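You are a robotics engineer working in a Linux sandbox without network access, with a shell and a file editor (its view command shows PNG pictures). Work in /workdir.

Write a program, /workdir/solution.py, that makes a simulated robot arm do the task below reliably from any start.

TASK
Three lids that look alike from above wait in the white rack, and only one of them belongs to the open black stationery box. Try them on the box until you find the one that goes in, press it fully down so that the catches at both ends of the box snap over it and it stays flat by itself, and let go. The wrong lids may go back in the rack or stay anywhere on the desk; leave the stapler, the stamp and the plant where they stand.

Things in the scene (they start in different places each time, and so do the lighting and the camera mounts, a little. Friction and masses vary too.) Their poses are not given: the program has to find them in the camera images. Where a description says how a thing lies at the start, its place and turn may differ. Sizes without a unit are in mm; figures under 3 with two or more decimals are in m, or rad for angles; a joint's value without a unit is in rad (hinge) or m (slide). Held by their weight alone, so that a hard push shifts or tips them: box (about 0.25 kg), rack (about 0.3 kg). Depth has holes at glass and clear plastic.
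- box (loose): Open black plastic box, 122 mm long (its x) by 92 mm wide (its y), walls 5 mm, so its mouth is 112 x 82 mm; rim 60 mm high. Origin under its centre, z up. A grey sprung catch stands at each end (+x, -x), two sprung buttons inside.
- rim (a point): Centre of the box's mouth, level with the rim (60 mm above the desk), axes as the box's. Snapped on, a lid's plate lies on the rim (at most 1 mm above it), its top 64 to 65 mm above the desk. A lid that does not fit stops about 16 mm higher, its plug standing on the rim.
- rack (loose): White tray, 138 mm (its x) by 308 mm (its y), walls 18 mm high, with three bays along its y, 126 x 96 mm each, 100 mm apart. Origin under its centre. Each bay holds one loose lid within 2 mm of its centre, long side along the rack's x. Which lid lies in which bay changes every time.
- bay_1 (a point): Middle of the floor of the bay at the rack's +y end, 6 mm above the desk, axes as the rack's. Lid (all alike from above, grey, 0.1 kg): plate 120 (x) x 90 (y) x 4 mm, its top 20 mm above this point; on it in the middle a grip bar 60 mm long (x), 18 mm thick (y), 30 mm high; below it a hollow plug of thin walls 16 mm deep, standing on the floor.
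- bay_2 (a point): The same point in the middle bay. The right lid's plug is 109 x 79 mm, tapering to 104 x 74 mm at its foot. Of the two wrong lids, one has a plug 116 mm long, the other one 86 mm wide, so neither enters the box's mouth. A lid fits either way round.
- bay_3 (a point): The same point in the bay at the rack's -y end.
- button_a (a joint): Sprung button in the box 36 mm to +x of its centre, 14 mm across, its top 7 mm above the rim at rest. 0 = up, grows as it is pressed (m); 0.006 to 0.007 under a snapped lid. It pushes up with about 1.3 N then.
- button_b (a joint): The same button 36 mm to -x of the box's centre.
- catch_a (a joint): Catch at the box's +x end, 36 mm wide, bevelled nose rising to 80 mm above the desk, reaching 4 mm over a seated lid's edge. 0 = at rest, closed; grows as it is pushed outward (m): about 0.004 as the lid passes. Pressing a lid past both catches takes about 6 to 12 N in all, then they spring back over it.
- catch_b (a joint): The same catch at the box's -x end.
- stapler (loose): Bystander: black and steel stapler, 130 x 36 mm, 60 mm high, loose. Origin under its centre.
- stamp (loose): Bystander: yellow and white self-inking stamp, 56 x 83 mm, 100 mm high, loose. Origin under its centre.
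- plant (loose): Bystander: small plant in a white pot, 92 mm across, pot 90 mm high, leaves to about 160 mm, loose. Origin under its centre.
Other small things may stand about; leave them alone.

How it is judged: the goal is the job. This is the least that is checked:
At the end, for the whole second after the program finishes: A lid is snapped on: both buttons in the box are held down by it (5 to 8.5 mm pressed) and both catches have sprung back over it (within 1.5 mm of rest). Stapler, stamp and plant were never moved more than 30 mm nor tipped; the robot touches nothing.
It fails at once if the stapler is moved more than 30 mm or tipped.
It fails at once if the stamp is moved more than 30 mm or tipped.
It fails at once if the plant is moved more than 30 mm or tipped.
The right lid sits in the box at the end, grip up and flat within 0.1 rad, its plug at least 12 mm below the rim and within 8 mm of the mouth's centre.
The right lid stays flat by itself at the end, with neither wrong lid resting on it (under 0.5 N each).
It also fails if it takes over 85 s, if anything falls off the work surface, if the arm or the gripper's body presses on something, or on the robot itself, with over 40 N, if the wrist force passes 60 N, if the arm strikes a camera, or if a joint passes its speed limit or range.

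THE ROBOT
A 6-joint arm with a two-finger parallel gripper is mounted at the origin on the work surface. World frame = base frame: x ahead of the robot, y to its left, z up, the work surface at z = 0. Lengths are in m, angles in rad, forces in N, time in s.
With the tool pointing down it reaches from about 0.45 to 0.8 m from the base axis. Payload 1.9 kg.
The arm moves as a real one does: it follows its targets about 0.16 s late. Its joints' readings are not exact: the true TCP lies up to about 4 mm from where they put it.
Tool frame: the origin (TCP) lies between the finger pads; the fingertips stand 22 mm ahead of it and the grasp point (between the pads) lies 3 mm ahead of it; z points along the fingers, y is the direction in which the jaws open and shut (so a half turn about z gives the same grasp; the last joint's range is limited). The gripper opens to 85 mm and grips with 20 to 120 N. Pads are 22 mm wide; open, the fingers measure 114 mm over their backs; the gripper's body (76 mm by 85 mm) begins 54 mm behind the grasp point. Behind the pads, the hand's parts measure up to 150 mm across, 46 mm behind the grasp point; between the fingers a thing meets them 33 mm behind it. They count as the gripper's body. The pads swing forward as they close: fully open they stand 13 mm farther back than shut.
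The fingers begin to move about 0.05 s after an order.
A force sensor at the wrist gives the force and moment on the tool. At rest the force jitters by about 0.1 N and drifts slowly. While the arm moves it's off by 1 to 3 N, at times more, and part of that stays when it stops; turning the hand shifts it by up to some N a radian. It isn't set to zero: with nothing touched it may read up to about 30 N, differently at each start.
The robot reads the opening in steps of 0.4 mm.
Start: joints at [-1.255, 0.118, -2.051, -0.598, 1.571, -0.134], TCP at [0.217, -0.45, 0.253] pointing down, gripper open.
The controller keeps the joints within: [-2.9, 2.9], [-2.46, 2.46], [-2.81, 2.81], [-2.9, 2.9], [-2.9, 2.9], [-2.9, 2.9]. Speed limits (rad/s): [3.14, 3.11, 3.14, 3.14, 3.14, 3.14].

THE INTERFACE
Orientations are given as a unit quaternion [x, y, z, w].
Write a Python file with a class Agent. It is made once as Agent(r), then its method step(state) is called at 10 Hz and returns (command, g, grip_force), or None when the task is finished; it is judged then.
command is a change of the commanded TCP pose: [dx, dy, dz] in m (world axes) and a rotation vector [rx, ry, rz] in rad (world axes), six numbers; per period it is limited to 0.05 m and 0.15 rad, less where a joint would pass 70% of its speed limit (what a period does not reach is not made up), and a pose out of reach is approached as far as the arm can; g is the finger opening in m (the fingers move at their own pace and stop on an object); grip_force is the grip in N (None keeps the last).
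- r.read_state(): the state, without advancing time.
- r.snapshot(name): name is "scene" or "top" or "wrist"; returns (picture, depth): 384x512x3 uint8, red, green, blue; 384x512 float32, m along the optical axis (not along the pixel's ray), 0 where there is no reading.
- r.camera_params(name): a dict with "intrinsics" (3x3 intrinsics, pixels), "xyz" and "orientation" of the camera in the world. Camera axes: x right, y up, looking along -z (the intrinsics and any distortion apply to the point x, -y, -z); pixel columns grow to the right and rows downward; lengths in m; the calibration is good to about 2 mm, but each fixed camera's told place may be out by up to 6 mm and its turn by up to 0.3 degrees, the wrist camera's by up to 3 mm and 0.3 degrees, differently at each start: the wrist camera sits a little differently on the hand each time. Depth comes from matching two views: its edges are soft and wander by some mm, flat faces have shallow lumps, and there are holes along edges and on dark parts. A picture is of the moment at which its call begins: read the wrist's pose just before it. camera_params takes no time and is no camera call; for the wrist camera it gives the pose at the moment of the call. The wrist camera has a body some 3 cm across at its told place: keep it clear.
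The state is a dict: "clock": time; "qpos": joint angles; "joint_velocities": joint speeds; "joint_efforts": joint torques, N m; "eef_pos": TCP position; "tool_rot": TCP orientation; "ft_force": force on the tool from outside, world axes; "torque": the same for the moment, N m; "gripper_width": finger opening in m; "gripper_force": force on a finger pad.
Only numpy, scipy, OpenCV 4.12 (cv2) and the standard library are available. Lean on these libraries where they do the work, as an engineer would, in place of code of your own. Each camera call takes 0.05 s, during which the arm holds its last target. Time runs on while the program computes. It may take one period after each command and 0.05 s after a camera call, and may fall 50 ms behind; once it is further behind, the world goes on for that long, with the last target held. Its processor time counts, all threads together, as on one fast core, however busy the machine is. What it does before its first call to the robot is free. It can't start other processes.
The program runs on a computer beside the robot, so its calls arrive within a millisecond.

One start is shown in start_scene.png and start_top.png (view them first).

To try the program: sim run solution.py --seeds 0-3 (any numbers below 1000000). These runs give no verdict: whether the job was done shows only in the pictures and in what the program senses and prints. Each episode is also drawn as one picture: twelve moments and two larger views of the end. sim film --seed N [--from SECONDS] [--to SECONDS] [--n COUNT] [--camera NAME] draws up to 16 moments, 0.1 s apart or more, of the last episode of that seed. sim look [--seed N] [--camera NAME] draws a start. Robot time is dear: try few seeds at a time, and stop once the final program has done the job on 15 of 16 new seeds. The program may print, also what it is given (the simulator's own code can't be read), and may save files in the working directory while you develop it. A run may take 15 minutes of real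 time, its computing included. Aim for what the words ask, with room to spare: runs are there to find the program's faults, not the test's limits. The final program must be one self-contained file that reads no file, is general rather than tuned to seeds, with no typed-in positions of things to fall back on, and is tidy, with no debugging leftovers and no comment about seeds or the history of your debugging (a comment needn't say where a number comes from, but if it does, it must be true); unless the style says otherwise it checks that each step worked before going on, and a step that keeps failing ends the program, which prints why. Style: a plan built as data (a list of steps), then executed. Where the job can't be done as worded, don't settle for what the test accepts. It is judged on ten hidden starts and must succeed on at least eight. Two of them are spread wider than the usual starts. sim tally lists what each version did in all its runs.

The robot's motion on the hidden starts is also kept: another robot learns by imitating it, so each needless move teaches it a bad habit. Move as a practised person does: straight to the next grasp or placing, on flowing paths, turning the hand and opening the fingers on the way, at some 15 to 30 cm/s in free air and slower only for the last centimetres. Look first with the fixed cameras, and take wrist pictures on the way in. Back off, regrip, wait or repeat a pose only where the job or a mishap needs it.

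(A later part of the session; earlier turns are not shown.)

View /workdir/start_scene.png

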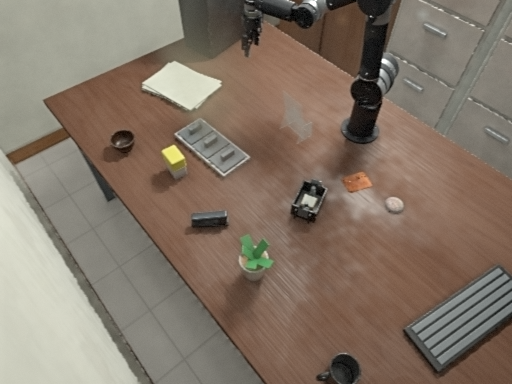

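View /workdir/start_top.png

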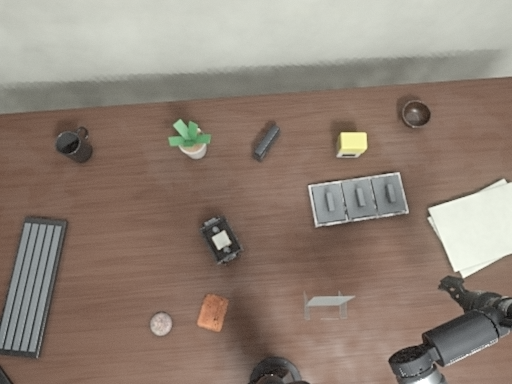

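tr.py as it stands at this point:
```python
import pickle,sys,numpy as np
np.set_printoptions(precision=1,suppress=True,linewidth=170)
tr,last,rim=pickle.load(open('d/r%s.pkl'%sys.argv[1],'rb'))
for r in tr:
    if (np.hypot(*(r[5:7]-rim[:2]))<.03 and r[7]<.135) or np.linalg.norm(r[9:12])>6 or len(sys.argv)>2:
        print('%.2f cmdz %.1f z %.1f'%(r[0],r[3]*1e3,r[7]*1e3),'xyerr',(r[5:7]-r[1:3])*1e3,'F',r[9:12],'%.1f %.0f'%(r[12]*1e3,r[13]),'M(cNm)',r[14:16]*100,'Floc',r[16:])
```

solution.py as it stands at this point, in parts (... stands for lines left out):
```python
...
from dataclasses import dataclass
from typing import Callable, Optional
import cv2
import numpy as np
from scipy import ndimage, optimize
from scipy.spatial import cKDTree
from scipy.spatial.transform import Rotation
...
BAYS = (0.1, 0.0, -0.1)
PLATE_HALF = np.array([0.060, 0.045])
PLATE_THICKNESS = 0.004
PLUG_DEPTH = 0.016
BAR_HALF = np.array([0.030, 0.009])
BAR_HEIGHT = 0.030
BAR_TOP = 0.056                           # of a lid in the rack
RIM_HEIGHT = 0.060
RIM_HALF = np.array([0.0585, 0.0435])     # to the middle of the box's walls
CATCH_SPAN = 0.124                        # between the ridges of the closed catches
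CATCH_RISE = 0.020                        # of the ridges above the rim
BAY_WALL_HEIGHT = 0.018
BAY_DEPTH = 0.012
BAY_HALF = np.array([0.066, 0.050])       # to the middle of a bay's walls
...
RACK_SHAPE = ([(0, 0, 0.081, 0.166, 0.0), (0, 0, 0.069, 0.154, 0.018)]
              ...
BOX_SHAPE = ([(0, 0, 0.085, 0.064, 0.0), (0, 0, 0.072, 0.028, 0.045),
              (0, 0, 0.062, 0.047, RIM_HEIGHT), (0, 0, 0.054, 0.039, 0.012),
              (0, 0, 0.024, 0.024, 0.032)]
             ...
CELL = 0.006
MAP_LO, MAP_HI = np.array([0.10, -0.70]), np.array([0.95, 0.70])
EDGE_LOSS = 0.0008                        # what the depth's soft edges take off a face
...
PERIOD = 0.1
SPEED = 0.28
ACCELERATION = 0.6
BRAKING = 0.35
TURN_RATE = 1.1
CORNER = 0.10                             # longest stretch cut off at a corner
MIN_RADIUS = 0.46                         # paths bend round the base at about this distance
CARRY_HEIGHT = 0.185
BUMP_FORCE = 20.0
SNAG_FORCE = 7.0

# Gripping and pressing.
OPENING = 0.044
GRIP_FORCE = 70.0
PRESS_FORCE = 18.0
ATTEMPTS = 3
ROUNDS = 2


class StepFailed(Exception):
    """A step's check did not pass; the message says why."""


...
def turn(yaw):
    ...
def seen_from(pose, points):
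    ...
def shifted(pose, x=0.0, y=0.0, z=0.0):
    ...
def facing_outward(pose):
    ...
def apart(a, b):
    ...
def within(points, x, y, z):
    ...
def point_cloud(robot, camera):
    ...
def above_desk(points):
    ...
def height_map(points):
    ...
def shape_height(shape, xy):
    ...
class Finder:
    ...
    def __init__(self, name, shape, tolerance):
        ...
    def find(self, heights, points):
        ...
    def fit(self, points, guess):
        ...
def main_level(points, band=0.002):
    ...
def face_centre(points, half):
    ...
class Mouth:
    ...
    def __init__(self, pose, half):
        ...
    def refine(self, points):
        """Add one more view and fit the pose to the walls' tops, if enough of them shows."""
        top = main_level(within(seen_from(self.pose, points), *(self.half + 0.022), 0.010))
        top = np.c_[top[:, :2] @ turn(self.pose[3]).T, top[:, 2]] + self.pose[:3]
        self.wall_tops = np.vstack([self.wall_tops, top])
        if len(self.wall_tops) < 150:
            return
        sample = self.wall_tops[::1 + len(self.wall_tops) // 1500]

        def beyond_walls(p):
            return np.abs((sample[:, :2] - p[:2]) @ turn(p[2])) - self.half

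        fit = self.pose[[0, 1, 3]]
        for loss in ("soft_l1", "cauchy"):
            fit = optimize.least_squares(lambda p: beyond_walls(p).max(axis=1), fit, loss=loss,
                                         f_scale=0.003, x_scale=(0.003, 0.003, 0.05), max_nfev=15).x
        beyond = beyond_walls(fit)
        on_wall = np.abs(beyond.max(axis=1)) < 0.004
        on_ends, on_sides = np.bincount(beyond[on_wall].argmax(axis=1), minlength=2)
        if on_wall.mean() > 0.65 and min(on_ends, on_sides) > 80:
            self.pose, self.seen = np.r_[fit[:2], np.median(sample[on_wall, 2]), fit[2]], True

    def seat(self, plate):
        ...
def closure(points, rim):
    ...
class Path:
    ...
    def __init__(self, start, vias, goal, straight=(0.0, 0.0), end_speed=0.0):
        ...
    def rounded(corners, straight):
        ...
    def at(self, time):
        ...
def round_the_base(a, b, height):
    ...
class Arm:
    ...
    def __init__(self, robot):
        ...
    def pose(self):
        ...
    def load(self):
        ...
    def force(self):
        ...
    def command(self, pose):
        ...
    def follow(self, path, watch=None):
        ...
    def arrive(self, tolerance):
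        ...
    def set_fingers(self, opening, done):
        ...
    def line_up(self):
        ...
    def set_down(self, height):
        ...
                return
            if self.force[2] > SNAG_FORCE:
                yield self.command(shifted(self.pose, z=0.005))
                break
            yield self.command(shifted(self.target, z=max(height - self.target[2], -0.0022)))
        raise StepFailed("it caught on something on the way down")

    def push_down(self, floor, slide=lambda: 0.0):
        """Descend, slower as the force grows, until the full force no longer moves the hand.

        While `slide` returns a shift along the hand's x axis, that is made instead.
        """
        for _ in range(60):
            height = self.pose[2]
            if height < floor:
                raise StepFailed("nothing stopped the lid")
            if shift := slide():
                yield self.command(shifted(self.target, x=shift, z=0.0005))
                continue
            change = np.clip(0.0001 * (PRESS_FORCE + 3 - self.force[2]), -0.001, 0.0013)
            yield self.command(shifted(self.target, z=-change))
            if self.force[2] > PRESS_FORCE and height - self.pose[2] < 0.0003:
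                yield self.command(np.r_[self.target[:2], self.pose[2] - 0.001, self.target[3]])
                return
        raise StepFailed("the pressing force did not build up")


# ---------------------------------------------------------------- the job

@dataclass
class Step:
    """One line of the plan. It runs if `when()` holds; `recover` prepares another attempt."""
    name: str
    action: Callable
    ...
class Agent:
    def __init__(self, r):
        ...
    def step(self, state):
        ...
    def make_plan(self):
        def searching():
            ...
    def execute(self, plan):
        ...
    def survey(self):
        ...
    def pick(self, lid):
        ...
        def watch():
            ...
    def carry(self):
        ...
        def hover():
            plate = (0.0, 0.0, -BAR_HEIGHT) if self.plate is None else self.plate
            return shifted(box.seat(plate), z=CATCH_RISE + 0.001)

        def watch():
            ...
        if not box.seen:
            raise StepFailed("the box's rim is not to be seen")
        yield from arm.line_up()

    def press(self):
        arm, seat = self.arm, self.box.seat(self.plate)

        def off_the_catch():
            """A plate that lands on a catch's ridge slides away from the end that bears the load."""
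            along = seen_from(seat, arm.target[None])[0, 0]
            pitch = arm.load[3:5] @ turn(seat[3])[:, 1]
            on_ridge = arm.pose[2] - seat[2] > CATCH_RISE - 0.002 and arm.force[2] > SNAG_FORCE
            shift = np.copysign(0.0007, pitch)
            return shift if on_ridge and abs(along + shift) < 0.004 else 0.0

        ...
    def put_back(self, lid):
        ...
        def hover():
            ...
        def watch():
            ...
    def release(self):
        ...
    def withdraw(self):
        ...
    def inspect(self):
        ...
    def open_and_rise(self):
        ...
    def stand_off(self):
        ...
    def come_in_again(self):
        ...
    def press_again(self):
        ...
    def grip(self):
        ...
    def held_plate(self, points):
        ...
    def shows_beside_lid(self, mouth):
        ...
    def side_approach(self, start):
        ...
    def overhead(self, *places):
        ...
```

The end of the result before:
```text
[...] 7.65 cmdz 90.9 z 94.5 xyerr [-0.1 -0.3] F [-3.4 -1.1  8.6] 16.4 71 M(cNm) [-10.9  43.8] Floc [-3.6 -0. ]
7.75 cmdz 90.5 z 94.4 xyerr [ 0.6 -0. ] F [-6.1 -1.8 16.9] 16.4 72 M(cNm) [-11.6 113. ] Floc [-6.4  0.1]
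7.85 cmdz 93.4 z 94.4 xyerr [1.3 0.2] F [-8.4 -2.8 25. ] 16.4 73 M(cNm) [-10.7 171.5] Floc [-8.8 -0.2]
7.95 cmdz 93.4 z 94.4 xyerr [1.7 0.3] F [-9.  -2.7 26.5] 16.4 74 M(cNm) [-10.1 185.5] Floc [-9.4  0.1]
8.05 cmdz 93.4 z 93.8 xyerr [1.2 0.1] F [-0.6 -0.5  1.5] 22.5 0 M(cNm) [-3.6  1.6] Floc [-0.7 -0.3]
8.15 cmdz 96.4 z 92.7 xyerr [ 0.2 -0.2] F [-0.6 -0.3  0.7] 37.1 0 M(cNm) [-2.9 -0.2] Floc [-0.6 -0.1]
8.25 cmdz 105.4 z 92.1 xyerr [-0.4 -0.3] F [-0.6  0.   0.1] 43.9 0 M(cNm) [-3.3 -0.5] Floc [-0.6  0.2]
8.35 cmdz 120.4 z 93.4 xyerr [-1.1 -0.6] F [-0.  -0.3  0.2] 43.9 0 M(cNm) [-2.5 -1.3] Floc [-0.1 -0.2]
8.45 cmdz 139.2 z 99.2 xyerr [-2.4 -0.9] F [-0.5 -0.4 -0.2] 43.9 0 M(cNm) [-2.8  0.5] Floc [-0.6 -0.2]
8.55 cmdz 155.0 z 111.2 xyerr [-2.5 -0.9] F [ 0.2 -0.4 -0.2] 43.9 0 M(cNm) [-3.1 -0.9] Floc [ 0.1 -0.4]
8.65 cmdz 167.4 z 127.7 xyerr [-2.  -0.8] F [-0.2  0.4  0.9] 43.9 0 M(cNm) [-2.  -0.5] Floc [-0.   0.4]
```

```bash
cd /workdir; python3 - <<'E'
s=open('solution.py').read()
def rep(a,b,new):
    global s
    i=s.index(a); j=s.index(b,i); s=s[:i]+new+s[j:]
def sub(a,b):
    global s
    assert s.count(a)==1,a; s=s.replace(a,b)
sub("SNAG_FORCE = 7.0","SNAG_FORCE = 6.5")
sub("ATTEMPTS = 3\n","""AIM = -0.0006                             # along the box: a descending arm drifts a little outward
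SENSOR_LEVER = 0.2                        # from a held lid up to the force sensor
ATTEMPTS = 3
""")
rep("    def push_down","# ---------------------------------------------------------------- the job",'''    def push_down(self, floor, snagged=lambda: False):
        """Descend, slower as the force grows, until the full force no longer moves the hand.

        Returns False if it broke off because `snagged()` held.
        """
        for _ in range(60):
            height = self.pose[2]
            if height < floor:
                raise StepFailed("nothing stopped the lid")
            if snagged():
                return False
            change = np.clip(0.0001 * (PRESS_FORCE + 3 - self.force[2]), -0.001, 0.0013)
            yield self.command(shifted(self.target, z=-change))
            if self.force[2] > PRESS_FORCE and height - self.pose[2] < 0.0003:
                yield self.command(np.r_[self.target[:2], self.pose[2] - 0.001, self.target[3]])
                return True
        raise StepFailed("the pressing force did not build up")

    def sidestep(self, shift):
        """Lift just clear of a contact and shift along the hand's x axis."""
        clear = np.r_[self.target[:2], self.pose[2] + 0.003, self.target[3]]
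        for share in (0.0, 0.0, 0.5, 1.0, 1.0):
            yield self.command(shifted(clear, x=share * shift))


''')
sub("shifted(box.seat(plate), z=","shifted(box.seat(plate), x=AIM, z=")
rep("        def off_the_catch","        proud = ",'''        def load_position():
            """Where along the lid the upward force acts."""
            force, moment = arm.load[:2] @ turn(seat[3]), arm.load[3:5] @ turn(seat[3])
            return -(moment[1] + SENSOR_LEVER * force[0]) / arm.force[2]

        def on_a_catch():
            """Whether one end of the lid has landed on a catch's ridge instead of its bevel."""
            return (sidesteps < 2 and arm.pose[2] - seat[2] > PLUG_DEPTH + 0.0013
                    and arm.force[2] > SNAG_FORCE and abs(load_position()) > 0.04)

        sidesteps = 0
        while not (yield from arm.push_down(seat[2] - 0.008, on_a_catch)):
            print("The lid landed on a catch; shifting it.")
            yield from arm.sidestep(-np.copysign(0.0025, load_position()))
            sidesteps += 1
''')
open('solution.py','w').write(s)
w=open('wrap.txt').read()
for n,o in (('p',.0028),('m',-.0042)):
    open(f'dbg_{n}.py','w').write(s.replace("AIM = -0.0006",f"AIM = {o}")+w.replace("d/r%s",f"d/r{n}%s"))
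E
cat solution.py wrap.txt > dbg.py
for p in "dbg_p.py --seeds 3" "dbg_m.py --seeds 3" "dbg.py --seeds 5-7"; do sim run $p | grep -v '  mouth\|  face';done;  python3 tr.py p508_214|head -24; echo; python3 tr.py 480_152 | tail -32
```

```text
seed 3: ran (11.5 s, 0.1 s of it while the program computed)
  peaks (forces smoothed over 0.04 s; joint_speed as a share of its limit): {'wrist_N': 24.79, 'joint_speed': 0.2}
  printed:
    ID 508_214 [0.5085 0.2144 0.06   0.2955] [ 0.61   -0.2159  0.056   0.1017]
    The lid landed on a catch; shifting it.
    The lid stops -0.2 mm from its seat.
    Gap under the plate 1.2 mm, catches spread by 0.7 mm.
    The lid is snapped on.
seed 3 drawn, picture: /workdir/pics/film_23_3.png
1 run
seed 3: ran (11.5 s, 0.1 s of it while the program computed)
  peaks (forces smoothed over 0.04 s; joint_speed as a share of its limit): {'wrist_N': 26.12, 'joint_speed': 0.2}
  printed:
    ID 508_214 [0.5085 0.2144 0.06   0.2955] [ 0.61   -0.2159  0.056   0.1017]
    The lid landed on a catch; shifting it.
    The lid stops -0.2 mm from its seat.
    Gap under the plate 1.3 mm, catches spread by 0.7 mm.
    The lid is snapped on.
seed 3 drawn, picture: /workdir/pics/film_24_3.png
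1 run
seed 5: ran (28.87 s, 0.07 s of it while the program computed)
  peaks (forces smoothed over 0.04 s; joint_speed as a share of its limit): {'wrist_N': 26.74, 'joint_speed': 0.23}
  printed:
    ID 480_152 [0.4802 0.153  0.06   0.0511] [ 0.6405 -0.2165  0.056   0.0399]
    The lid stops +16.2 mm from its seat.
    The lid stops +16.0 mm from its seat.
    The lid stops +0.1 mm from its seat.
    Gap under the plate 1.6 mm, catches spread by -0.1 mm.
    The lid is snapped on.
seed 6: ran (20.44 s, 0.09 s of it while the program computed)
  peaks (forces smoothed over 0.04 s; joint_speed as a share of its limit): {'wrist_N': 25.02, 'joint_speed': 0.24}
  printed:
    ID 444_-152 [ 0.4444 -0.1529  0.06   -0.2538] [ 0.5622  0.2817  0.056  -0.2333]
    The lid stops +15.2 mm from its seat.
    The lid stops -0.7 mm from its seat.
    Gap under the plate 1.1 mm, catches spread by 0.1 mm.
    The lid is snapped on.
seed 7: ran (10.45 s, 0.05 s of it while the program computed)
  peaks (forces smoothed over 0.04 s; joint_speed as a share of its limit): {'wrist_N': 21.68, 'joint_speed': 0.31}
  printed:
    ID 443_281 [0.4438 0.281  0.06   0.0589] [ 0.5888 -0.1183  0.056   0.4007]
    The lid stops +0.2 mm from its seat.
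    Gap under the plate 1.8 mm, catches spread by 0.7 mm.
    The lid is snapped on.
seed 5 drawn, picture: /workdir/pics/film_27_5.png
seed 6 drawn, picture: /workdir/pics/film_27_6.png
seed 7 drawn, picture: /workdir/pics/film_27_7.png
3 run
5.75 cmdz 115.6 z 130.5 xyerr [ 0.2 -1.7] F [-0.1  0.3 -0.2] 16.4 70 M(cNm) [-2.8  0.5] Floc [0.  0.3]
5.85 cmdz 114.3 z 123.0 xyerr [ 0.3 -1.5] F [-0.7 -0.1 -0.7] 16.4 70 M(cNm) [-3.5 -0.7] Floc [-0.7  0.1]
5.95 cmdz 113.0 z 118.6 xyerr [ 0.3 -1.1] F [-0.4 -0.1 -0.4] 16.4 70 M(cNm) [-2.7 -0.2] Floc [-0.4  0. ]
6.05 cmdz 111.7 z 116.5 xyerr [ 0.3 -0.7] F [-0.7 -0.4 -0. ] 16.4 70 M(cNm) [-2.6 -0.2] Floc [-0.8 -0.1]
6.15 cmdz 110.4 z 115.0 xyerr [ 0.3 -0.4] F [-0.7 -0.2 -0.5] 16.4 70 M(cNm) [-3.2  0.1] Floc [-0.7  0.1]
6.25 cmdz 109.1 z 113.9 xyerr [ 0.6 -0.2] F [-2.4 -0.9  4.8] 16.4 71 M(cNm) [-8.9  3.8] Floc [-2.5 -0.2]
6.35 cmdz 116.3 z 113.3 xyerr [1.2 0. ] F [-2.3 -0.7  8.4] 16.4 71 M(cNm) [-13.2 -14. ] Floc [-2.4 -0. ]
6.45 cmdz 116.3 z 112.9 xyerr [1.6 0.1] F [-2.8 -1.4 11.3] 16.4 72 M(cNm) [-12.1 -20.4] Floc [-3.1 -0.5]
6.55 cmdz 116.3 z 113.5 xyerr [2.3 0.3] F [-2.3 -1.2  6.1] 16.4 71 M(cNm) [-14.1  -2. ] Floc [-2.5 -0.4]
6.65 cmdz 116.3 z 114.5 xyerr [2.5 0.5] F [-0.1  0.2  0.5] 16.4 70 M(cNm) [-3.7 -9.8] Floc [-0.   0.2]
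6.75 cmdz 116.3 z 115.2 xyerr [1.9 0.3] F [-0.1  0.3 -0.2] 16.4 70 M(cNm) [-2.5 -0.2] Floc [-0.   0.3]
6.85 cmdz 115.0 z 115.7 xyerr [ 0.8 -0. ] F [-0.8 -0.1 -0.7] 16.4 70 M(cNm) [-3.1  0.7] Floc [-0.8  0.1]
6.95 cmdz 113.7 z 116.0 xyerr [ 0.1 -0.2] F [-0.7  0.1 -0.5] 16.4 70 M(cNm) [-3.1  0.1] Floc [-0.7  0.3]
7.05 cmdz 112.4 z 115.8 xyerr [-0.2 -0.3] F [-0.4 -0.  -0.2] 16.4 70 M(cNm) [-3.2 -0.3] Floc [-0.4  0.1]
7.15 cmdz 111.1 z 115.8 xyerr [-0.2 -0.3] F [-0.2 -0.1 -0.7] 16.4 70 M(cNm) [-2.9  0.8] Floc [-0.2 -0.1]
7.25 cmdz 109.8 z 115.2 xyerr [ 0.3 -0.2] F [-0.1 -0.2 -0.4] 16.4 70 M(cNm) [-3.7 -0.6] Floc [-0.1 -0.1]
7.35 cmdz 108.5 z 113.2 xyerr [ 0.1 -0.2] F [-0.9 -0.2 -0.4] 16.4 70 M(cNm) [-3.7  1. ] Floc [-0.9  0.1]
7.45 cmdz 107.2 z 111.3 xyerr [ 0.  -0.2] F [-0.5  0.  -0.2] 16.4 70 M(cNm) [-3.1  0.1] Floc [-0.5  0.2]
7.55 cmdz 105.9 z 109.8 xyerr [ 0.  -0.2] F [-0.5 -0.2 -0.6] 16.4 70 M(cNm) [-3.1  2.1] Floc [-0.5 -0.1]
7.65 cmdz 104.6 z 108.4 xyerr [ 0.  -0.2] F [-1.5 -0.7  0.7] 16.4 70 M(cNm) [-3.  13.2] Floc [-1.6 -0.2]
7.75 cmdz 103.3 z 107.4 xyerr [ 0.3 -0.2] F [-1.2 -0.4  2.6] 16.4 70 M(cNm) [-2.6 10. ] Floc [-1.3 -0. ]
7.85 cmdz 102.0 z 106.3 xyerr [ 0.5 -0.1] F [-1.1 -0.7  3.5] 16.4 70 M(cNm) [-2.9  7.6] Floc [-1.2 -0.4]
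7.95 cmdz 100.7 z 104.9 xyerr [ 0.4 -0.1] F [-1.3 -0.3  4.2] 16.4 70 M(cNm) [-3.   7.1] Floc [-1.3  0.1]
8.05 cmdz 99.4 z 103.6 xyerr [ 0.4 -0.1] F [-0.9 -0.5  4.8] 16.4 70 M(cNm) [-3.3  6.2] Floc [-1.  -0.3]

16.07 cmdz 166.5 z 123.7 xyerr [-8.6 12.3] F [ 0.  -0.5 -0.5] 16.4 71 M(cNm) [-2.7 -2.1] Floc [-0.  -0.5]
24.02 cmdz 113.4 z 126.8 xyerr [ 3.1 -3.2] F [ 0.4 -1.3  0.7] 16.8 70 M(cNm) [-1.5 -1.3] Floc [ 0.3 -1.3]
24.12 cmdz 113.1 z 120.5 xyerr [ 2.7 -2.8] F [ 1.3 -1.7  0.2] 16.8 70 M(cNm) [-3.  -1.8] Floc [ 1.2 -1.8]
24.22 cmdz 112.8 z 116.8 xyerr [ 1.7 -2. ] F [ 0.4 -0.6  0.2] 16.8 70 M(cNm) [-1.9 -1.5] Floc [ 0.4 -0.6]
24.32 cmdz 111.5 z 115.3 xyerr [ 1.2 -1.2] F [ 0.9 -0.5  0.2] 16.8 70 M(cNm) [-1.7 -1.3] Floc [ 0.9 -0.5]
24.42 cmdz 110.2 z 114.6 xyerr [ 0.8 -0.6] F [ 1.1 -0.8  0.3] 16.8 70 M(cNm) [-1.9 -1.9] Floc [ 1.  -0.9]
24.52 cmdz 108.9 z 113.4 xyerr [ 0.6 -0.3] F [ 0.7 -1.1  0.1] 16.8 70 M(cNm) [-1.6 -1.1] Floc [ 0.7 -1.1]
24.62 cmdz 107.6 z 111.8 xyerr [ 0.3 -0.2] F [ 1.  -0.8  0.1] 16.8 70 M(cNm) [-2.2 -1.2] Floc [ 0.9 -0.8]
24.72 cmdz 106.3 z 110.2 xyerr [ 0.2 -0.2] F [ 1.  -0.4  0.4] 16.8 70 M(cNm) [-1.7 -1.9] Floc [ 1.  -0.5]
24.82 cmdz 105.0 z 108.8 xyerr [ 0.1 -0.2] F [ 1.2 -0.8  0.5] 16.8 70 M(cNm) [-2.4 -2.4] Floc [ 1.2 -0.8]
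24.92 cmdz 103.7 z 107.5 xyerr [ 0.1 -0.2] F [ 0.7 -0.5  0.5] 16.8 70 M(cNm) [-1.8  1.4] Floc [ 0.6 -0.6]
25.02 cmdz 102.4 z 106.2 xyerr [ 0.1 -0.2] F [ 0.2 -0.7  2.7] 16.8 70 M(cNm) [-2.2 10.7] Floc [ 0.2 -0.7]
25.12 cmdz 101.1 z 105.2 xyerr [ 0.4 -0.1] F [ 0.7 -0.6  4. ] 16.8 70 M(cNm) [-2.3  4.2] Floc [ 0.7 -0.6]
25.22 cmdz 99.8 z 104.0 xyerr [ 0.4 -0.1] F [ 0.8 -1.   4.1] 16.8 70 M(cNm) [-2.1  5.1] Floc [ 0.7 -1.1]
25.32 cmdz 98.5 z 102.6 xyerr [ 0.4 -0.1] F [ 0.5 -0.7  4.4] 16.8 70 M(cNm) [-2.   5.2] Floc [ 0.5 -0.7]
25.42 cmdz 97.2 z 101.3 xyerr [ 0.3 -0.2] F [ 0.3 -0.4  5.5] 16.8 70 M(cNm) [-1.6  5.1] Floc [ 0.2 -0.4]
25.52 cmdz 95.9 z 99.9 xyerr [ 0.3 -0.2] F [ 0.6 -0.4  5.4] 16.8 71 M(cNm) [-1.7  4.8] Floc [ 0.6 -0.4]
25.62 cmdz 94.6 z 98.7 xyerr [ 0.4 -0.1] F [ 0.1 -0.7  6.9] 16.8 71 M(cNm) [-1.5  8.2] Floc [ 0.1 -0.7]
25.72 cmdz 93.3 z 97.2 xyerr [ 0.2 -0.2] F [ 1.6 -0.5  4. ] 16.8 70 M(cNm) [ 0.9 -4.9] Floc [ 1.6 -0.5]
25.82 cmdz 92.0 z 95.6 xyerr [-0.  -0.2] F [ 0.4 -0.6  4. ] 16.8 70 M(cNm) [-1.8  1.6] Floc [ 0.4 -0.6]
25.92 cmdz 90.7 z 94.4 xyerr [ 0.1 -0.2] F [0.2 0.5 4.9] 16.8 71 M(cNm) [20.6  5.2] Floc [0.2 0.5]
26.02 cmdz 89.4 z 92.7 xyerr [-0.3 -0.2] F [-0.9  0.4  4.5] 16.8 71 M(cNm) [11.9 23.1] Floc [-0.9  0.4]
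26.12 cmdz 88.8 z 92.5 xyerr [ 0.5 -0.1] F [-3.2 -1.4 15.6] 16.8 72 M(cNm) [-35.8  76.8] Floc [-3.3 -1.3]
26.22 cmdz 91.5 z 92.5 xyerr [1.4 0. ] F [-5.3 -1.4 24.8] 16.8 73 M(cNm) [-45.2 136.5] Floc [-5.3 -1.1]
26.32 cmdz 91.5 z 92.5 xyerr [1.8 0.1] F [-5.9 -1.8 26.8] 16.8 74 M(cNm) [-47.6 154.9] Floc [-6.  -1.5]
26.42 cmdz 91.5 z 91.8 xyerr [ 1.2 -0. ] F [ 1.2 -0.8  1.7] 22.5 0 M(cNm) [-3.2 -1. ] Floc [ 1.2 -0.9]
26.52 cmdz 94.5 z 90.7 xyerr [ 0.2 -0.2] F [ 0.9 -0.5  1.2] 37.5 0 M(cNm) [-1.6 -1.1] Floc [ 0.8 -0.5]
26.62 cmdz 103.5 z 90.3 xyerr [-0.4 -0.3] F [ 1.1 -0.7  1. ] 43.9 0 M(cNm) [-1.1 -2.7] Floc [ 1.  -0.7]
26.72 cmdz 118.5 z 91.9 xyerr [-1.1 -0.4] F [ 1.1 -1.   0.9] 43.9 0 M(cNm) [-1.3 -2.8] Floc [ 1.  -1.1]
26.82 cmdz 137.3 z 97.7 xyerr [-2.5 -0.6] F [-0.2 -1.3  0.7] 43.9 0 M(cNm) [-1.8 -1.1] Floc [-0.2 -1.3]
26.92 cmdz 153.1 z 109.3 xyerr [-2.7 -0.7] F [ 1.2 -0.2  1.1] 43.9 0 M(cNm) [-1.  -2.4] Floc [ 1.2 -0.2]
27.02 cmdz 165.5 z 125.8 xyerr [-2.2 -0.6] F [1.8 0.  0.6] 43.9 0 M(cNm) [-1.6 -3.8] Floc [ 1.8 -0.1]
```

```bash
cd /workdir; cat solution.py > inj.py; cat >> inj.py <<'E'
_B=Agent;_fc=face_centre;_blind=[True]
def face_centre(p,h): return None if _blind[0] else _fc(p,h)
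class Agent(_B):
    n=set()
    def once(s,k):
        if k not in s.n: s.n.add(k); raise StepFailed('injected')
    def open_and_rise(s): _blind[0]=False; yield from super().open_and_rise()
    def carry(s): yield from super().carry(); s.once('c')
    def press(s):
        yield from super().press()
        if not s.fits: s.once('p')
    def inspect(s): super().inspect(); s.once('i')
E
sim run inj.py --seeds 4; sed -n '/^class Arm/,$p' solution.py
```

```text
seed 4: ran (32.08 s, 0.08 s of it while the program computed)
  peaks (forces smoothed over 0.04 s; joint_speed as a share of its limit): {'wrist_N': 24.33, 'joint_speed': 0.36}
  printed:
    Could not pick lid 1: its grip bar is not to be seen.
    Could not carry lid 1 to the box: injected.
    The lid stops +16.2 mm from its seat.
    Could not press lid 1 down: injected.
    The lid stops +16.2 mm from its seat.
    The lid stops +0.6 mm from its seat.
    Gap under the plate 1.5 mm, catches spread by 0.3 mm.
    Could not check the closed box: injected.
    Gap under the plate 1.5 mm, catches spread by 1.1 mm.
    The lid is snapped on.
seed 4 drawn, picture: /workdir/pics/film_28_4.png
1 run
class Arm:
    """Keeps the commanded pose. Its moves are generators that yield one command per period."""

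    def __init__(self, robot):
        self.robot = robot
        self.state = robot.read_state()
        self.target = self.pose
        self.opening = self.state["gripper_width"]
        self.free_load = np.r_[self.state["ft_force"], self.state["torque"]]

    @property
    def pose(self):
        x_axis = Rotation.from_quat(self.state["tool_rot"]).apply((1, 0, 0))
        return np.r_[self.state["eef_pos"], np.arctan2(x_axis[1], x_axis[0])]

    @property
    def load(self):
        """Force and moment of contact: the readings less their recent level in free air."""
        return np.r_[self.state["ft_force"], self.state["torque"]] - self.free_load

    @property
    def force(self):
        return self.load[:3]

    def command(self, pose):
        change, self.target = pose - self.target, pose
        return np.r_[change[:3], 0.0, 0.0, change[3]], self.opening, GRIP_FORCE

    def follow(self, path, watch=None):
        """Run along a path. `watch` may return a better goal, which is blended in on the way."""
        wanted, offset = np.zeros(4), np.zeros(4)
        time, clock = PERIOD, self.robot.read_state()["clock"]
        while True:
            goal = watch() if watch else None
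            if goal is not None:
                wanted = goal - path.goal
            now = self.robot.read_state()["clock"]
            time, clock = time + min(now - clock, 1.3 * PERIOD), now
            periods_left = max(1.0, (path.duration - time) / PERIOD - 3)
            limit = np.array([0.006, 0.006, 0.006, 0.03])
            offset = offset + np.clip((wanted - offset) / min(periods_left, 3), -limit, limit)
            yield self.command(path.at(time) + offset)
            if time > 0.5:
                if np.linalg.norm(self.force) > BUMP_FORCE:
                    yield self.command(shifted(self.pose, z=0.005))
                    raise StepFailed("the hand bumped into something")
                if time < path.duration - 0.1:
                    self.free_load += 0.3 * np.clip(self.load, -3, 3)
            if time >= path.duration and np.allclose(offset, wanted, atol=1e-4):
                return

    def arrive(self, tolerance):
        """Let the arm catch up with its target."""
        for _ in range(10):
            if np.linalg.norm((self.pose - self.target)[:3]) < tolerance:
                return
            yield self.command(self.target)
        self.target = self.pose
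        raise StepFailed("the arm did not reach its target")

    def set_fingers(self, opening, done):
        self.opening = opening
        for _ in range(15):
            yield self.command(self.target)
            if done(self.state):
                return
        raise StepFailed(f"the fingers stopped at {self.state['gripper_width'] * 1000:.0f} mm")

    def line_up(self):
        """Creep downward until the arm has made up its sideways lag."""
        for _ in range(8):
            if apart(self.pose, self.target) < 0.002:
                return
            yield self.command(shifted(self.target, z=-0.0003))

    def set_down(self, height):
        """Descend gently to a height; nothing may be in the way."""
        for _ in range(25):
            if self.pose[2] < height + 0.0045:
                return
            if self.force[2] > SNAG_FORCE:
                yield self.command(shifted(self.pose, z=0.005))
                break
            yield self.command(shifted(self.target, z=max(height - self.target[2], -0.0022)))
        raise StepFailed("it caught on something on the way down")

    def push_down(self, floor, snagged=lambda: False):
        """Descend, slower as the force grows, until the full force no longer moves the hand.

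        Returns False if it broke off because `snagged()` held.
        """
        for _ in range(60):
            height = self.pose[2]
            if height < floor:
                raise StepFailed("nothing stopped the lid")
            if snagged():
                return False
            change = np.clip(0.0001 * (PRESS_FORCE + 3 - self.force[2]), -0.001, 0.0013)
            yield self.command(shifted(self.target, z=-change))
            if self.force[2] > PRESS_FORCE and height - self.pose[2] < 0.0003:
                yield self.command(np.r_[self.target[:2], self.pose[2] - 0.001, self.target[3]])
                return True
        raise StepFailed("the pressing force did not build up")

    def sidestep(self, shift):
        """Lift just clear of a contact and shift along the hand's x axis."""
        clear = np.r_[self.target[:2], self.pose[2] + 0.003, self.target[3]]
        for share in (0.0, 0.0, 0.5, 1.0, 1.0):
            yield self.command(shifted(clear, x=share * shift))


# ---------------------------------------------------------------- the job

@dataclass
class Step:
    """One line of the plan. It runs if `when()` holds; `recover` prepares another attempt."""
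    name: str
    action: Callable
    args: tuple = ()
    when: Callable = lambda: True
    recover: Optional[Callable] = None


class Agent:
    def __init__(self, r):
        self.finders = (Finder("rack", RACK_SHAPE, 0.007), Finder("box", BOX_SHAPE, 0.012))
        self.robot = r
        self.arm = Arm(r)
        self.clutter = None     # points on the tall things that stand on the desk
        self.bars = None        # poses of the tops of the lids' grip bars, nearest the box first
        self.box = None         # the box's mouth
        self.plate = None       # middle of the top of the held lid's plate, from the hand
        self.fits = False
        self.commands = self.execute(self.make_plan())

    def step(self, state):
        self.arm.state = state
        return next(self.commands, None)

    def make_plan(self):
        def searching():
            return not self.fits

        plan = [Step("survey the desk", self.survey)]
        for lid in list(range(len(BAYS))) * ROUNDS:
            name = f"lid {lid + 1}"
            plan += [
                Step(f"pick {name}", self.pick, (lid,), searching, self.open_and_rise),
                Step(f"carry {name} to the box", self.carry, (), searching, self.stand_off),
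                Step(f"press {name} down", self.press, (), searching, self.come_in_again),
                Step(f"put {name} back", self.put_back, (lid,), searching),
            ]
        return plan + [
            Step("let go", self.release, when=lambda: self.fits),
            Step("withdraw", self.withdraw),
            Step("check the closed box", self.inspect, (), lambda: self.fits, self.press_again),
        ]

    def execute(self, plan):
        for step in plan:
            if not step.when():
                continue
            for attempt in range(ATTEMPTS):
                try:
                    if attempt and step.recover:
                        yield from step.recover()
                    yield from step.action(*step.args) or ()
                    break
                except StepFailed as reason:
                    print(f"Could not {step.name}: {reason}.")
            else:
                print(f"Stopped: '{step.name}' failed {ATTEMPTS} times.")
                return
        print("The lid is snapped on." if self.fits else "Stopped: none of the lids went in.")

    # Steps.

    def survey(self):
        points = above_desk(point_cloud(self.robot, "top"))
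        heights = height_map(points)
        rack, box = (finder.find(heights, points) for finder in self.finders)
        self.box = Mouth(shifted(box, z=RIM_HEIGHT), RIM_HALF)
        self.bars = sorted((shifted(rack, y=y, z=BAR_TOP) for y in BAYS),
                           key=lambda bar: apart(bar, box))
        self.clutter = points[(points[:, 2] > 0.09) & (points[:, 2] < 0.2)]

    def pick(self, lid):
        arm, seen = self.arm, False

        def watch():
            nonlocal seen
            bar = self.bars[lid]
            if seen or apart(arm.pose, bar) > 0.085:
                return None
            local = seen_from(bar, point_cloud(self.robot, "wrist"))
            error = face_centre(within(local, 0.055, 0.035, 0.012), BAR_HALF)
            if error is None:
                return None
            seen = True
            self.bars = [shifted(other, *error) for other in self.bars]
            return self.bars[lid]

        start, bar = arm.target, self.bars[lid]
        hop = bar[2] + 0.05
        if start[2] < hop:
            vias = [np.r_[start[:2], hop], np.r_[bar[:2], hop]]
        else:
            height = min(start[2], CARRY_HEIGHT)
            vias = [*round_the_base(start, bar, start[2]), np.r_[bar[:2], height]]
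        arm.opening = OPENING
        yield from arm.follow(Path(start, vias, bar, straight=(0.02, 0.025)), watch)
        if not seen:
            raise StepFailed("its grip bar is not to be seen")
        yield from arm.arrive(0.005)
        yield from self.grip()

    def carry(self):
        arm = self.arm
        box = self.box = Mouth(self.box.pose, RIM_HALF)   # the last try may have shifted the box
        self.plate = None

        def hover():
            plate = (0.0, 0.0, -BAR_HEIGHT) if self.plate is None else self.plate
            return shifted(box.seat(plate), x=AIM, z=CATCH_RISE + 0.001)

        def watch():
            if self.shows_beside_lid(box):
                points = point_cloud(self.robot, "wrist")
                if self.plate is None:
                    self.plate = self.held_plate(points)
                box.refine(points)
            return hover()

        start, goal = arm.target, hover()
        vias = self.overhead(start, *self.side_approach(start), goal)
        yield from arm.follow(Path(start, vias, goal, (0.03, 0.03), end_speed=0.015), watch)
        if self.plate is None:
            raise StepFailed("the lid is not to be seen level in the hand")
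        if not box.seen:
            raise StepFailed("the box's rim is not to be seen")
        yield from arm.line_up()

    def press(self):
        arm, seat = self.arm, self.box.seat(self.plate)

        def load_position():
            """Where along the lid the upward force acts."""
            force, moment = arm.load[:2] @ turn(seat[3]), arm.load[3:5] @ turn(seat[3])
            return -(moment[1] + SENSOR_LEVER * force[0]) / arm.force[2]

        def on_a_catch():
            """Whether one end of the lid has landed on a catch's ridge instead of its bevel."""
            return (sidesteps < 2 and arm.pose[2] - seat[2] > PLUG_DEPTH + 0.0013
                    and arm.force[2] > SNAG_FORCE and abs(load_position()) > 0.04)

        sidesteps = 0
        while not (yield from arm.push_down(seat[2] - 0.008, on_a_catch)):
            print("The lid landed on a catch; shifting it.")
            yield from arm.sidestep(-np.copysign(0.0025, load_position()))
            sidesteps += 1
        proud = arm.pose[2] - seat[2]
        print(f"The lid stops {proud * 1000:+.1f} mm from its seat.")
        self.fits = proud < 0.004
        if not self.fits and abs(proud - PLUG_DEPTH) > 0.004:
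            raise StepFailed("it is neither seated nor standing on the rim")

    def put_back(self, lid):
        arm = self.arm
        bay = Mouth(shifted(self.bars[lid], z=BAY_WALL_HEIGHT - BAR_TOP), BAY_HALF)
        wall_top, clearance = bay.pose[2], 0.003

        def hover():
            return shifted(bay.seat(self.plate), z=PLUG_DEPTH + clearance)

        def watch():
            if self.shows_beside_lid(bay):
                points = point_cloud(self.robot, "wrist")
                bay.refine(points[np.abs(points[:, 2] - wall_top) < 0.004])
            return hover()

        start, goal = arm.target, hover()
        vias = self.overhead(start, goal)
        yield from arm.follow(Path(start, vias, goal, (0.03, 0.03), end_speed=0.03), watch)
        yield from arm.line_up()
        yield from arm.set_down(hover()[2] - clearance - BAY_DEPTH)
        yield from self.release()

    def release(self):
        yield from self.arm.set_fingers(OPENING, lambda state: state["gripper_width"] > 0.028)

    def withdraw(self):
        yield from self.arm.follow(Path(self.arm.target, [], shifted(self.arm.target, z=0.09)))

    def inspect(self):
        gap, spread = closure(point_cloud(self.robot, "wrist"), self.box.pose)
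        print(f"Gap under the plate {gap * 1000:.1f} mm, catches spread by {spread * 1000:.1f} mm.")
        if gap > 0.003:
            raise StepFailed("the lid does not lie on the rim")
        if spread > 0.0022:
            raise StepFailed("a catch has not sprung back")

    # Recoveries.

    def open_and_rise(self):
        yield from self.release()
        start = self.arm.target
        yield from self.arm.follow(Path(start, [], np.r_[start[:2], CARRY_HEIGHT, start[3]]))

    def stand_off(self):
        """Take the held lid to the rack's side of the box, from where the camera sees the rim."""
        side = np.sign(seen_from(self.box.pose, self.bars[1][None])[0, 1])
        start, goal = self.arm.target, shifted(self.box.pose, y=0.16 * side)
        rise, beside = self.overhead(start, goal)
        yield from self.arm.follow(Path(start, [rise], np.r_[beside, goal[3]], (0.04, 0.0)))

    def come_in_again(self):
        yield from self.stand_off()
        yield from self.carry()

    def press_again(self):
        """Take the lid that lies on the box by its bar and press it once more."""
        bar = shifted(self.box.pose, z=PLATE_THICKNESS + BAR_HEIGHT + 0.005)
        local = seen_from(bar, point_cloud(self.robot, "wrist"))
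        error = face_centre(within(local, 0.045, 0.025, 0.014), BAR_HALF)
        if error is None:
            raise StepFailed("the lid's grip bar is not to be seen")
        yield from self.arm.follow(Path(self.arm.target, [], shifted(bar, *error)))
        yield from self.arm.arrive(0.005)
        yield from self.grip()
        yield from self.arm.push_down(floor=bar[2] - 0.015)
        yield from self.release()
        yield from self.withdraw()

    # Helpers of the steps.

    def grip(self):
        yield from self.arm.set_fingers(0.0, lambda state: state["gripper_force"] > 0.4 * GRIP_FORCE)
        if abs(self.arm.state["gripper_width"] - 2 * BAR_HALF[1]) > 0.004:
            raise StepFailed("the fingers did not close on the grip bar")

    def held_plate(self, points):
        """The middle of the held plate's top as seen from the hand, or None."""
        local = seen_from(shifted(self.arm.pose, z=-BAR_HEIGHT), points)
        error = face_centre(within(local, 0.08, 0.06, 0.010), PLATE_HALF)
        return None if error is None else error - (0, 0, BAR_HEIGHT)

    def shows_beside_lid(self, mouth):
        """Whether the wrist camera now sees the mouth past the held lid."""
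        pose = self.arm.pose
        return 0.08 < apart(pose, mouth.pose) < 0.19 and pose[2] > CARRY_HEIGHT - 0.03

    def side_approach(self, start):
        """A place to pass beside the box, if the fingers would hide it on the straight way."""
        x, y, _ = seen_from(self.box.pose, start[None])[0]
        return [shifted(self.box.pose, 0.05, np.copysign(0.14, y))] if x > 0.45 * abs(y) else []

    def overhead(self, *places):
        """Via points over the places, high enough for a held lid to clear what stands between."""
        line = np.vstack([np.linspace(a[:2], b[:2], 30) for a, b in zip(places, places[1:])])
        tops = np.sort(self.clutter[cKDTree(line).query(self.clutter[:, :2])[0] < 0.085, 2])
        height = max(CARRY_HEIGHT, tops[-5] + 0.075) if len(tops) >= 5 else CARRY_HEIGHT
        return [np.r_[place[:2], height] for place in places]
```

```bash
cd /workdir; sed -i 's/\*(self.half + 0.022), 0.010)/*(self.half + 0.022), 0.012)/' solution.py; sim run solution.py --seeds 100-107
```

```text
seed 100: ran (11.02 s, 0.12 s of it while the program computed)
  peaks (forces smoothed over 0.04 s; joint_speed as a share of its limit): {'wrist_N': 21.41, 'joint_speed': 0.26}
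  printed:
    The lid stops -0.4 mm from its seat.
    Gap under the plate 0.9 mm, catches spread by 0.3 mm.
    The lid is snapped on.
seed 101: ran (19.31 s, 0.06 s of it while the program computed)
  peaks (forces smoothed over 0.04 s; joint_speed as a share of its limit): {'wrist_N': 23.31, 'joint_speed': 0.25}
  printed:
    The lid stops +15.7 mm from its seat.
    The lid stops +0.2 mm from its seat.
    Gap under the plate 1.9 mm, catches spread by -0.2 mm.
    The lid is snapped on.
seed 102: ran (20.26 s, 0.16 s of it while the program computed)
  peaks (forces smoothed over 0.04 s; joint_speed as a share of its limit): {'wrist_N': 27.55, 'joint_speed': 0.21}
  printed:
    The lid stops +14.9 mm from its seat.
    The lid stops -1.0 mm from its seat.
    Gap under the plate 0.5 mm, catches spread by 0.6 mm.
    The lid is snapped on.
seed 103: ran (29.12 s, 0.07 s of it while the program computed)
  peaks (forces smoothed over 0.04 s; joint_speed as a share of its limit): {'wrist_N': 24.63, 'joint_speed': 0.3}
  printed:
    The lid stops +16.7 mm from its seat.
    The lid stops +16.8 mm from its seat.
    The lid stops +0.7 mm from its seat.
    Gap under the plate 2.0 mm, catches spread by -0.1 mm.
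    The lid is snapped on.
seed 104: ran (10.88 s, 0.08 s of it while the program computed)
  peaks (forces smoothed over 0.04 s; joint_speed as a share of its limit): {'wrist_N': 27.41, 'joint_speed': 0.32}
  printed:
    The lid stops -0.7 mm from its seat.
    Gap under the plate 0.6 mm, catches spread by 0.4 mm.
    The lid is snapped on.
seed 105: ran (10.66 s, 0.11 s of it while the program computed)
  peaks (forces smoothed over 0.04 s; joint_speed as a share of its limit): {'wrist_N': 28.95, 'joint_speed': 0.31}
  printed:
    The lid stops -0.6 mm from its seat.
    Gap under the plate 1.0 mm, catches spread by 0.1 mm.
    The lid is snapped on.
seed 106: ran (10.29 s, 0.09 s of it while the program computed)
  peaks (forces smoothed over 0.04 s; joint_speed as a share of its limit): {'wrist_N': 22.97, 'joint_speed': 0.29}
  printed:
    The lid stops -0.3 mm from its seat.
    Gap under the plate 1.0 mm, catches spread by -0.4 mm.
    The lid is snapped on.
seed 107: ran (10.6 s, 0.1 s of it while the program computed)
  peaks (forces smoothed over 0.04 s; joint_speed as a share of its limit): {'wrist_N': 25.92, 'joint_speed': 0.21}
  printed:
    The lid stops +0.1 mm from its seat.
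    Gap under the plate 1.3 mm, catches spread by -0.3 mm.
    The lid is snapped on.
seed 100 drawn, picture: /workdir/pics/film_36_100.png
seed 101 drawn, picture: /workdir/pics/film_36_101.png
seed 102 drawn, picture: /workdir/pics/film_36_102.png
seed 103 drawn, picture: /workdir/pics/film_36_103.png
seed 104 drawn, picture: /workdir/pics/film_36_104.png
seed 105 drawn, picture: /workdir/pics/film_36_105.png
seed 106 drawn, picture: /workdir/pics/film_36_106.png
seed 107 drawn, picture: /workdir/pics/film_36_107.png
8 run
```

```bash
cd /workdir; sim run solution.py --seeds 108-115 | grep -v drawn; python3 - <<'E'
import cv2,glob,numpy as np
for n,rg in (('a',range(100,108)),('b',range(108,116))):
    t=[]
    for s in rg:
        im=cv2.imread(glob.glob(f'pics/film_*_{s}.png')[0])
        t.append(cv2.putText(np.hstack([im[:225,:300],im[450:675,900:],im[780:1005,200:440]]),str(s),(5,215),0,.7,(0,0,255),2))
    cv2.imwrite(n+'.png',np.vstack([np.hstack(t[i:i+2]) for i in range(0,8,2)]))
E
sim tally
```

View /workdir/a.png

View /workdir/b.png

```text
seed 108: ran (10.39 s, 0.09 s of it while the program computed)
  peaks (forces smoothed over 0.04 s; joint_speed as a share of its limit): {'wrist_N': 26.01, 'joint_speed': 0.42}
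  printed:
    The lid stops +0.1 mm from its seat.
    Gap under the plate 1.1 mm, catches spread by 0.4 mm.
    The lid is snapped on.
seed 109: ran (27.77 s, 0.07 s of it while the program computed)
  peaks (forces smoothed over 0.04 s; joint_speed as a share of its limit): {'wrist_N': 21.76, 'joint_speed': 0.24}
  printed:
    The lid stops +17.1 mm from its seat.
    The lid stops +17.1 mm from its seat.
    The lid stops +1.2 mm from its seat.
    Gap under the plate 2.1 mm, catches spread by 0.3 mm.
    The lid is snapped on.
seed 110: ran (29.21 s, 0.11 s of it while the program computed)
  peaks (forces smoothed over 0.04 s; joint_speed as a share of its limit): {'wrist_N': 24.89, 'joint_speed': 0.21}
  printed:
    The lid stops +16.1 mm from its seat.
    The lid stops +16.0 mm from its seat.
    The lid stops +0.1 mm from its seat.
    Gap under the plate 1.4 mm, catches spread by 0.1 mm.
    The lid is snapped on.
seed 111: ran (19.81 s, 0.11 s of it while the program computed)
  peaks (forces smoothed over 0.04 s; joint_speed as a share of its limit): {'wrist_N': 21.12, 'joint_speed': 0.21}
  printed:
    The lid stops +15.7 mm from its seat.
    The lid stops -0.2 mm from its seat.
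    Gap under the plate 1.1 mm, catches spread by -0.0 mm.
    The lid is snapped on.
seed 112: ran (10.77 s, 0.07 s of it while the program computed)
  peaks (forces smoothed over 0.04 s; joint_speed as a share of its limit): {'wrist_N': 27.26, 'joint_speed': 0.38}
  printed:
    The lid stops -0.4 mm from its seat.
    Gap under the plate 1.0 mm, catches spread by -0.4 mm.
    The lid is snapped on.
seed 113: ran (30.62 s, 0.07 s of it while the program computed)
  peaks (forces smoothed over 0.04 s; joint_speed as a share of its limit): {'wrist_N': 30.26, 'joint_speed': 0.28}
  printed:
    The lid stops +14.3 mm from its seat.
    The lid stops +14.4 mm from its seat.
    The lid stops -1.5 mm from its seat.
    Gap under the plate 0.3 mm, catches spread by -0.4 mm.
    The lid is snapped on.
seed 114: ran (19.26 s, 0.11 s of it while the program computed)
  peaks (forces smoothed over 0.04 s; joint_speed as a share of its limit): {'wrist_N': 25.56, 'joint_speed': 0.38}
  printed:
    The lid stops +16.3 mm from its seat.
    The lid stops +0.4 mm from its seat.
    Gap under the plate 1.5 mm, catches spread by 0.2 mm.
    The lid is snapped on.
seed 115: ran (19.04 s, 0.09 s of it while the program computed)
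  peaks (forces smoothed over 0.04 s; joint_speed as a share of its limit): {'wrist_N': 22.95, 'joint_speed': 0.2}
  printed:
    The lid stops +14.9 mm from its seat.
    The lid stops -0.5 mm from its seat.
    Gap under the plate 1.1 mm, catches spread by -0.3 mm.
    The lid is snapped on.
8 run
version 1, cap.py: 8 runs, on seeds 0-7; peak wrist force 0 N, highest fall 0 mm
version 2, p1.py: 2 runs, on seeds 1-2; peak wrist force 6 N, highest fall 0 mm
version 3, p1.py: 2 runs, on seeds 1-2; peak wrist force 6 N, highest fall 0 mm
version 4, dbg.py: 3 runs, on seeds 0-2; peak wrist force 48 N, highest fall 0 mm
version 5, dbg.py: 5 runs, on seeds 2-6; peak wrist force 27 N, highest fall 0 mm
version 6, dbg_p.py: 1 runs, on seeds 3; peak wrist force 26 N, highest fall 1 mm
version 7, dbg_m.py: 1 runs, on seeds 3; peak wrist force 28 N, highest fall 0 mm
version 8, dbg_p.py: 1 runs, on seeds 3; peak wrist force 25 N, highest fall 0 mm
version 9, dbg_m.py: 1 runs, on seeds 3; peak wrist force 26 N, highest fall 0 mm
version 10, dbg.py: 3 runs, on seeds 5-7; peak wrist force 27 N, highest fall 0 mm
version 11, inj.py: 1 runs, on seeds 4; peak wrist force 24 N, highest fall 0 mm
version 12, solution.py as it stands: 16 runs, on seeds 100-115; peak wrist force 30 N, highest fall 1 mm
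```

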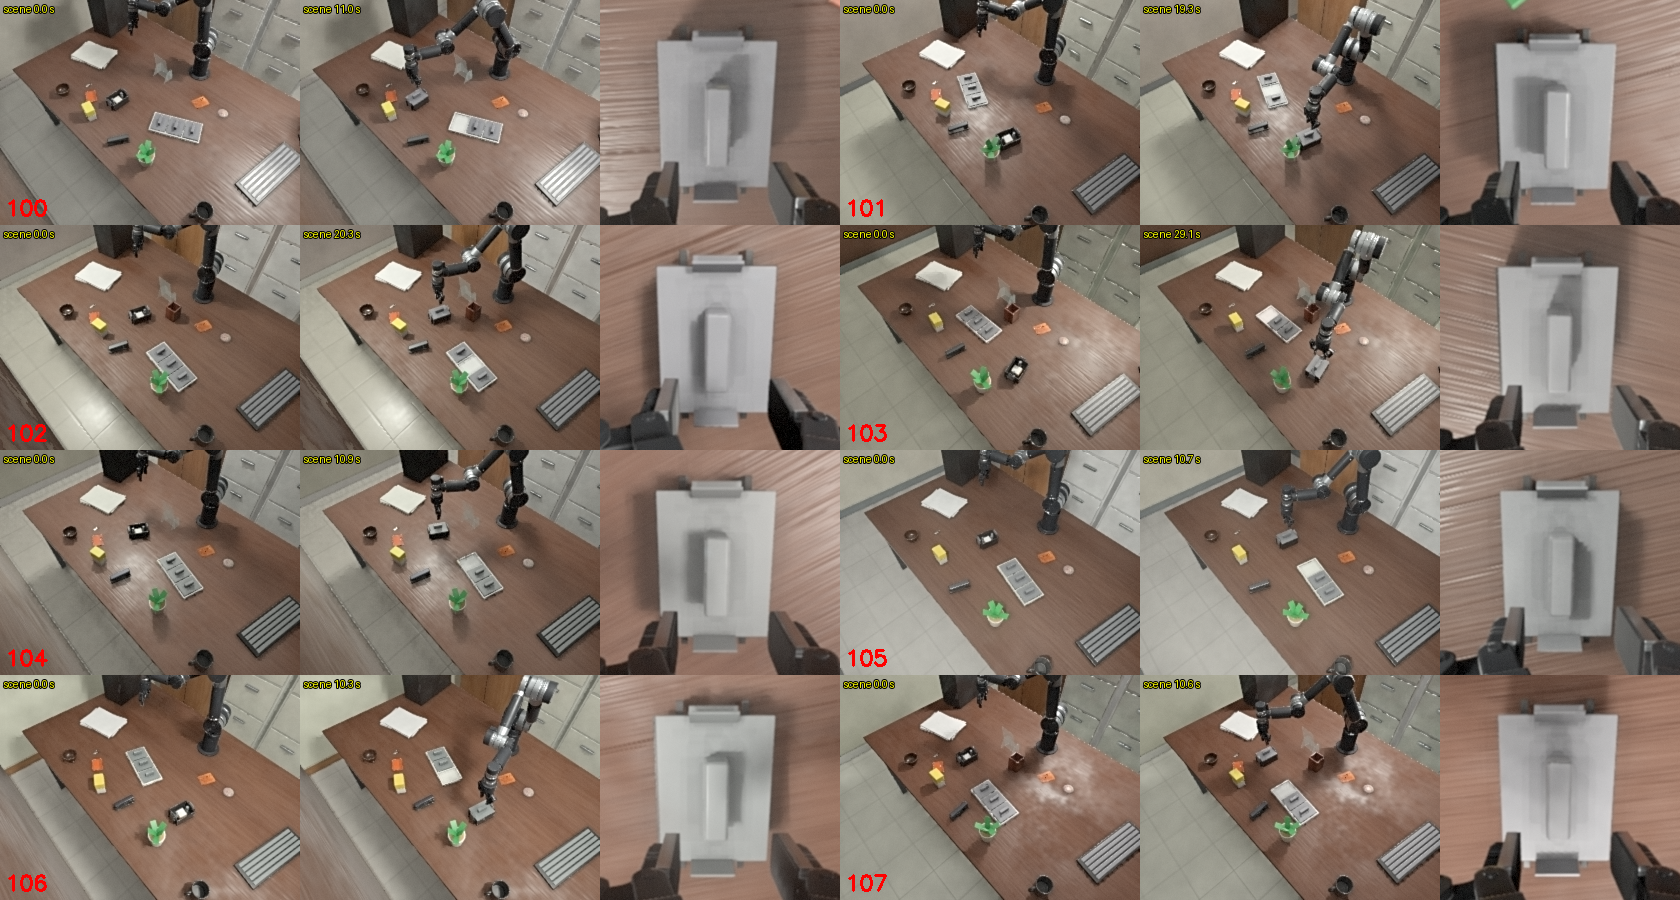

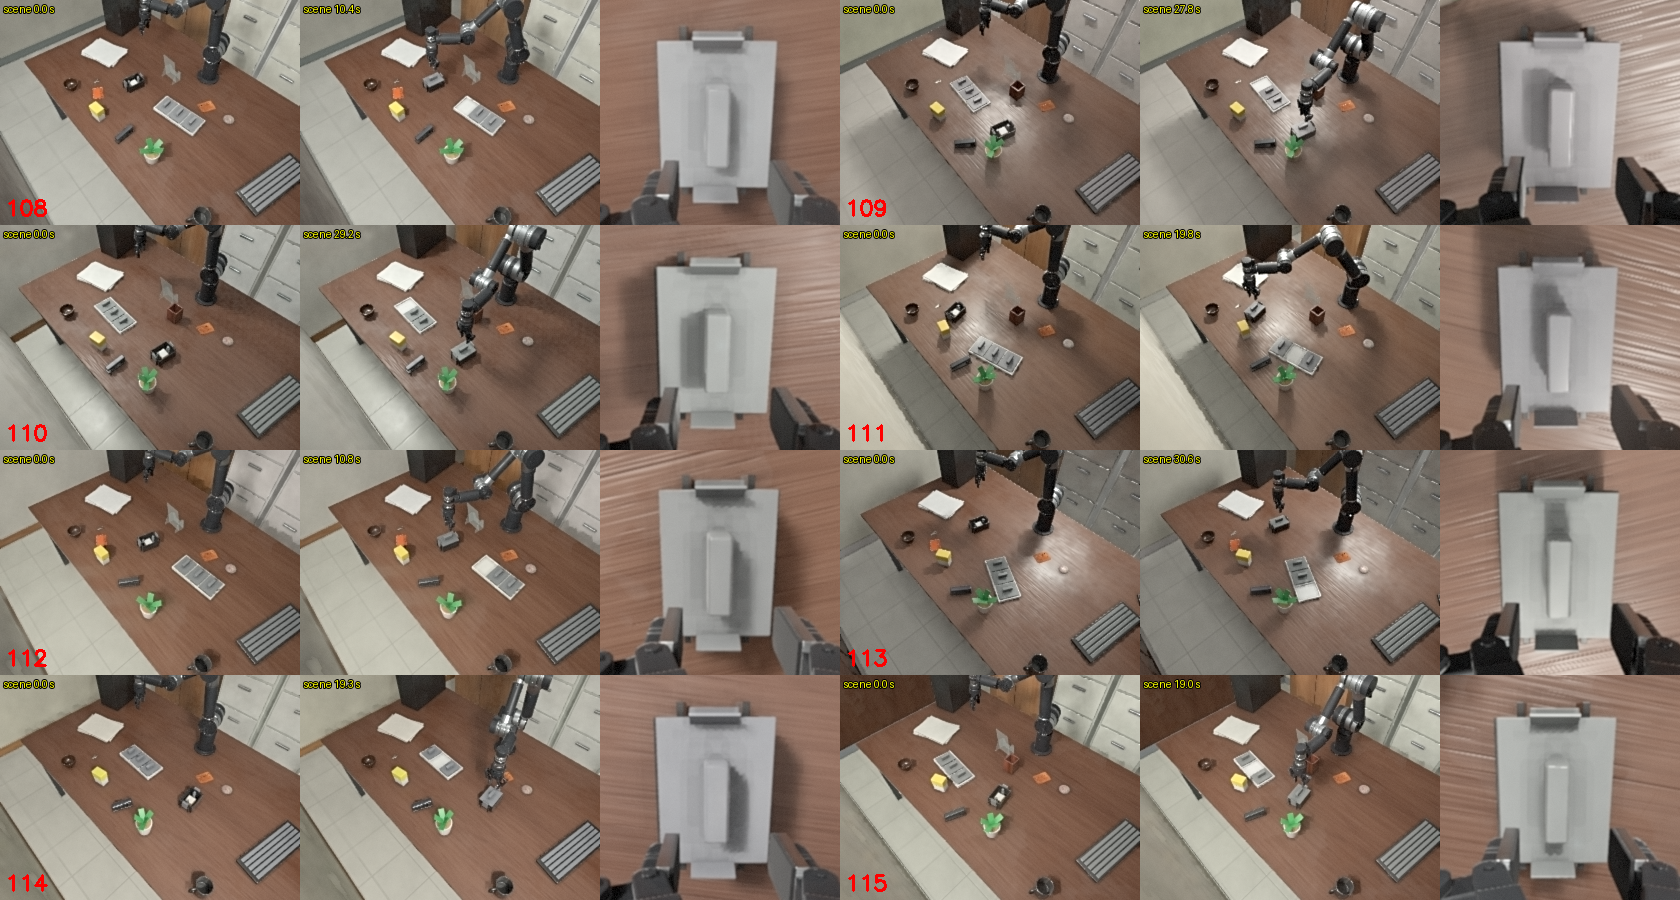

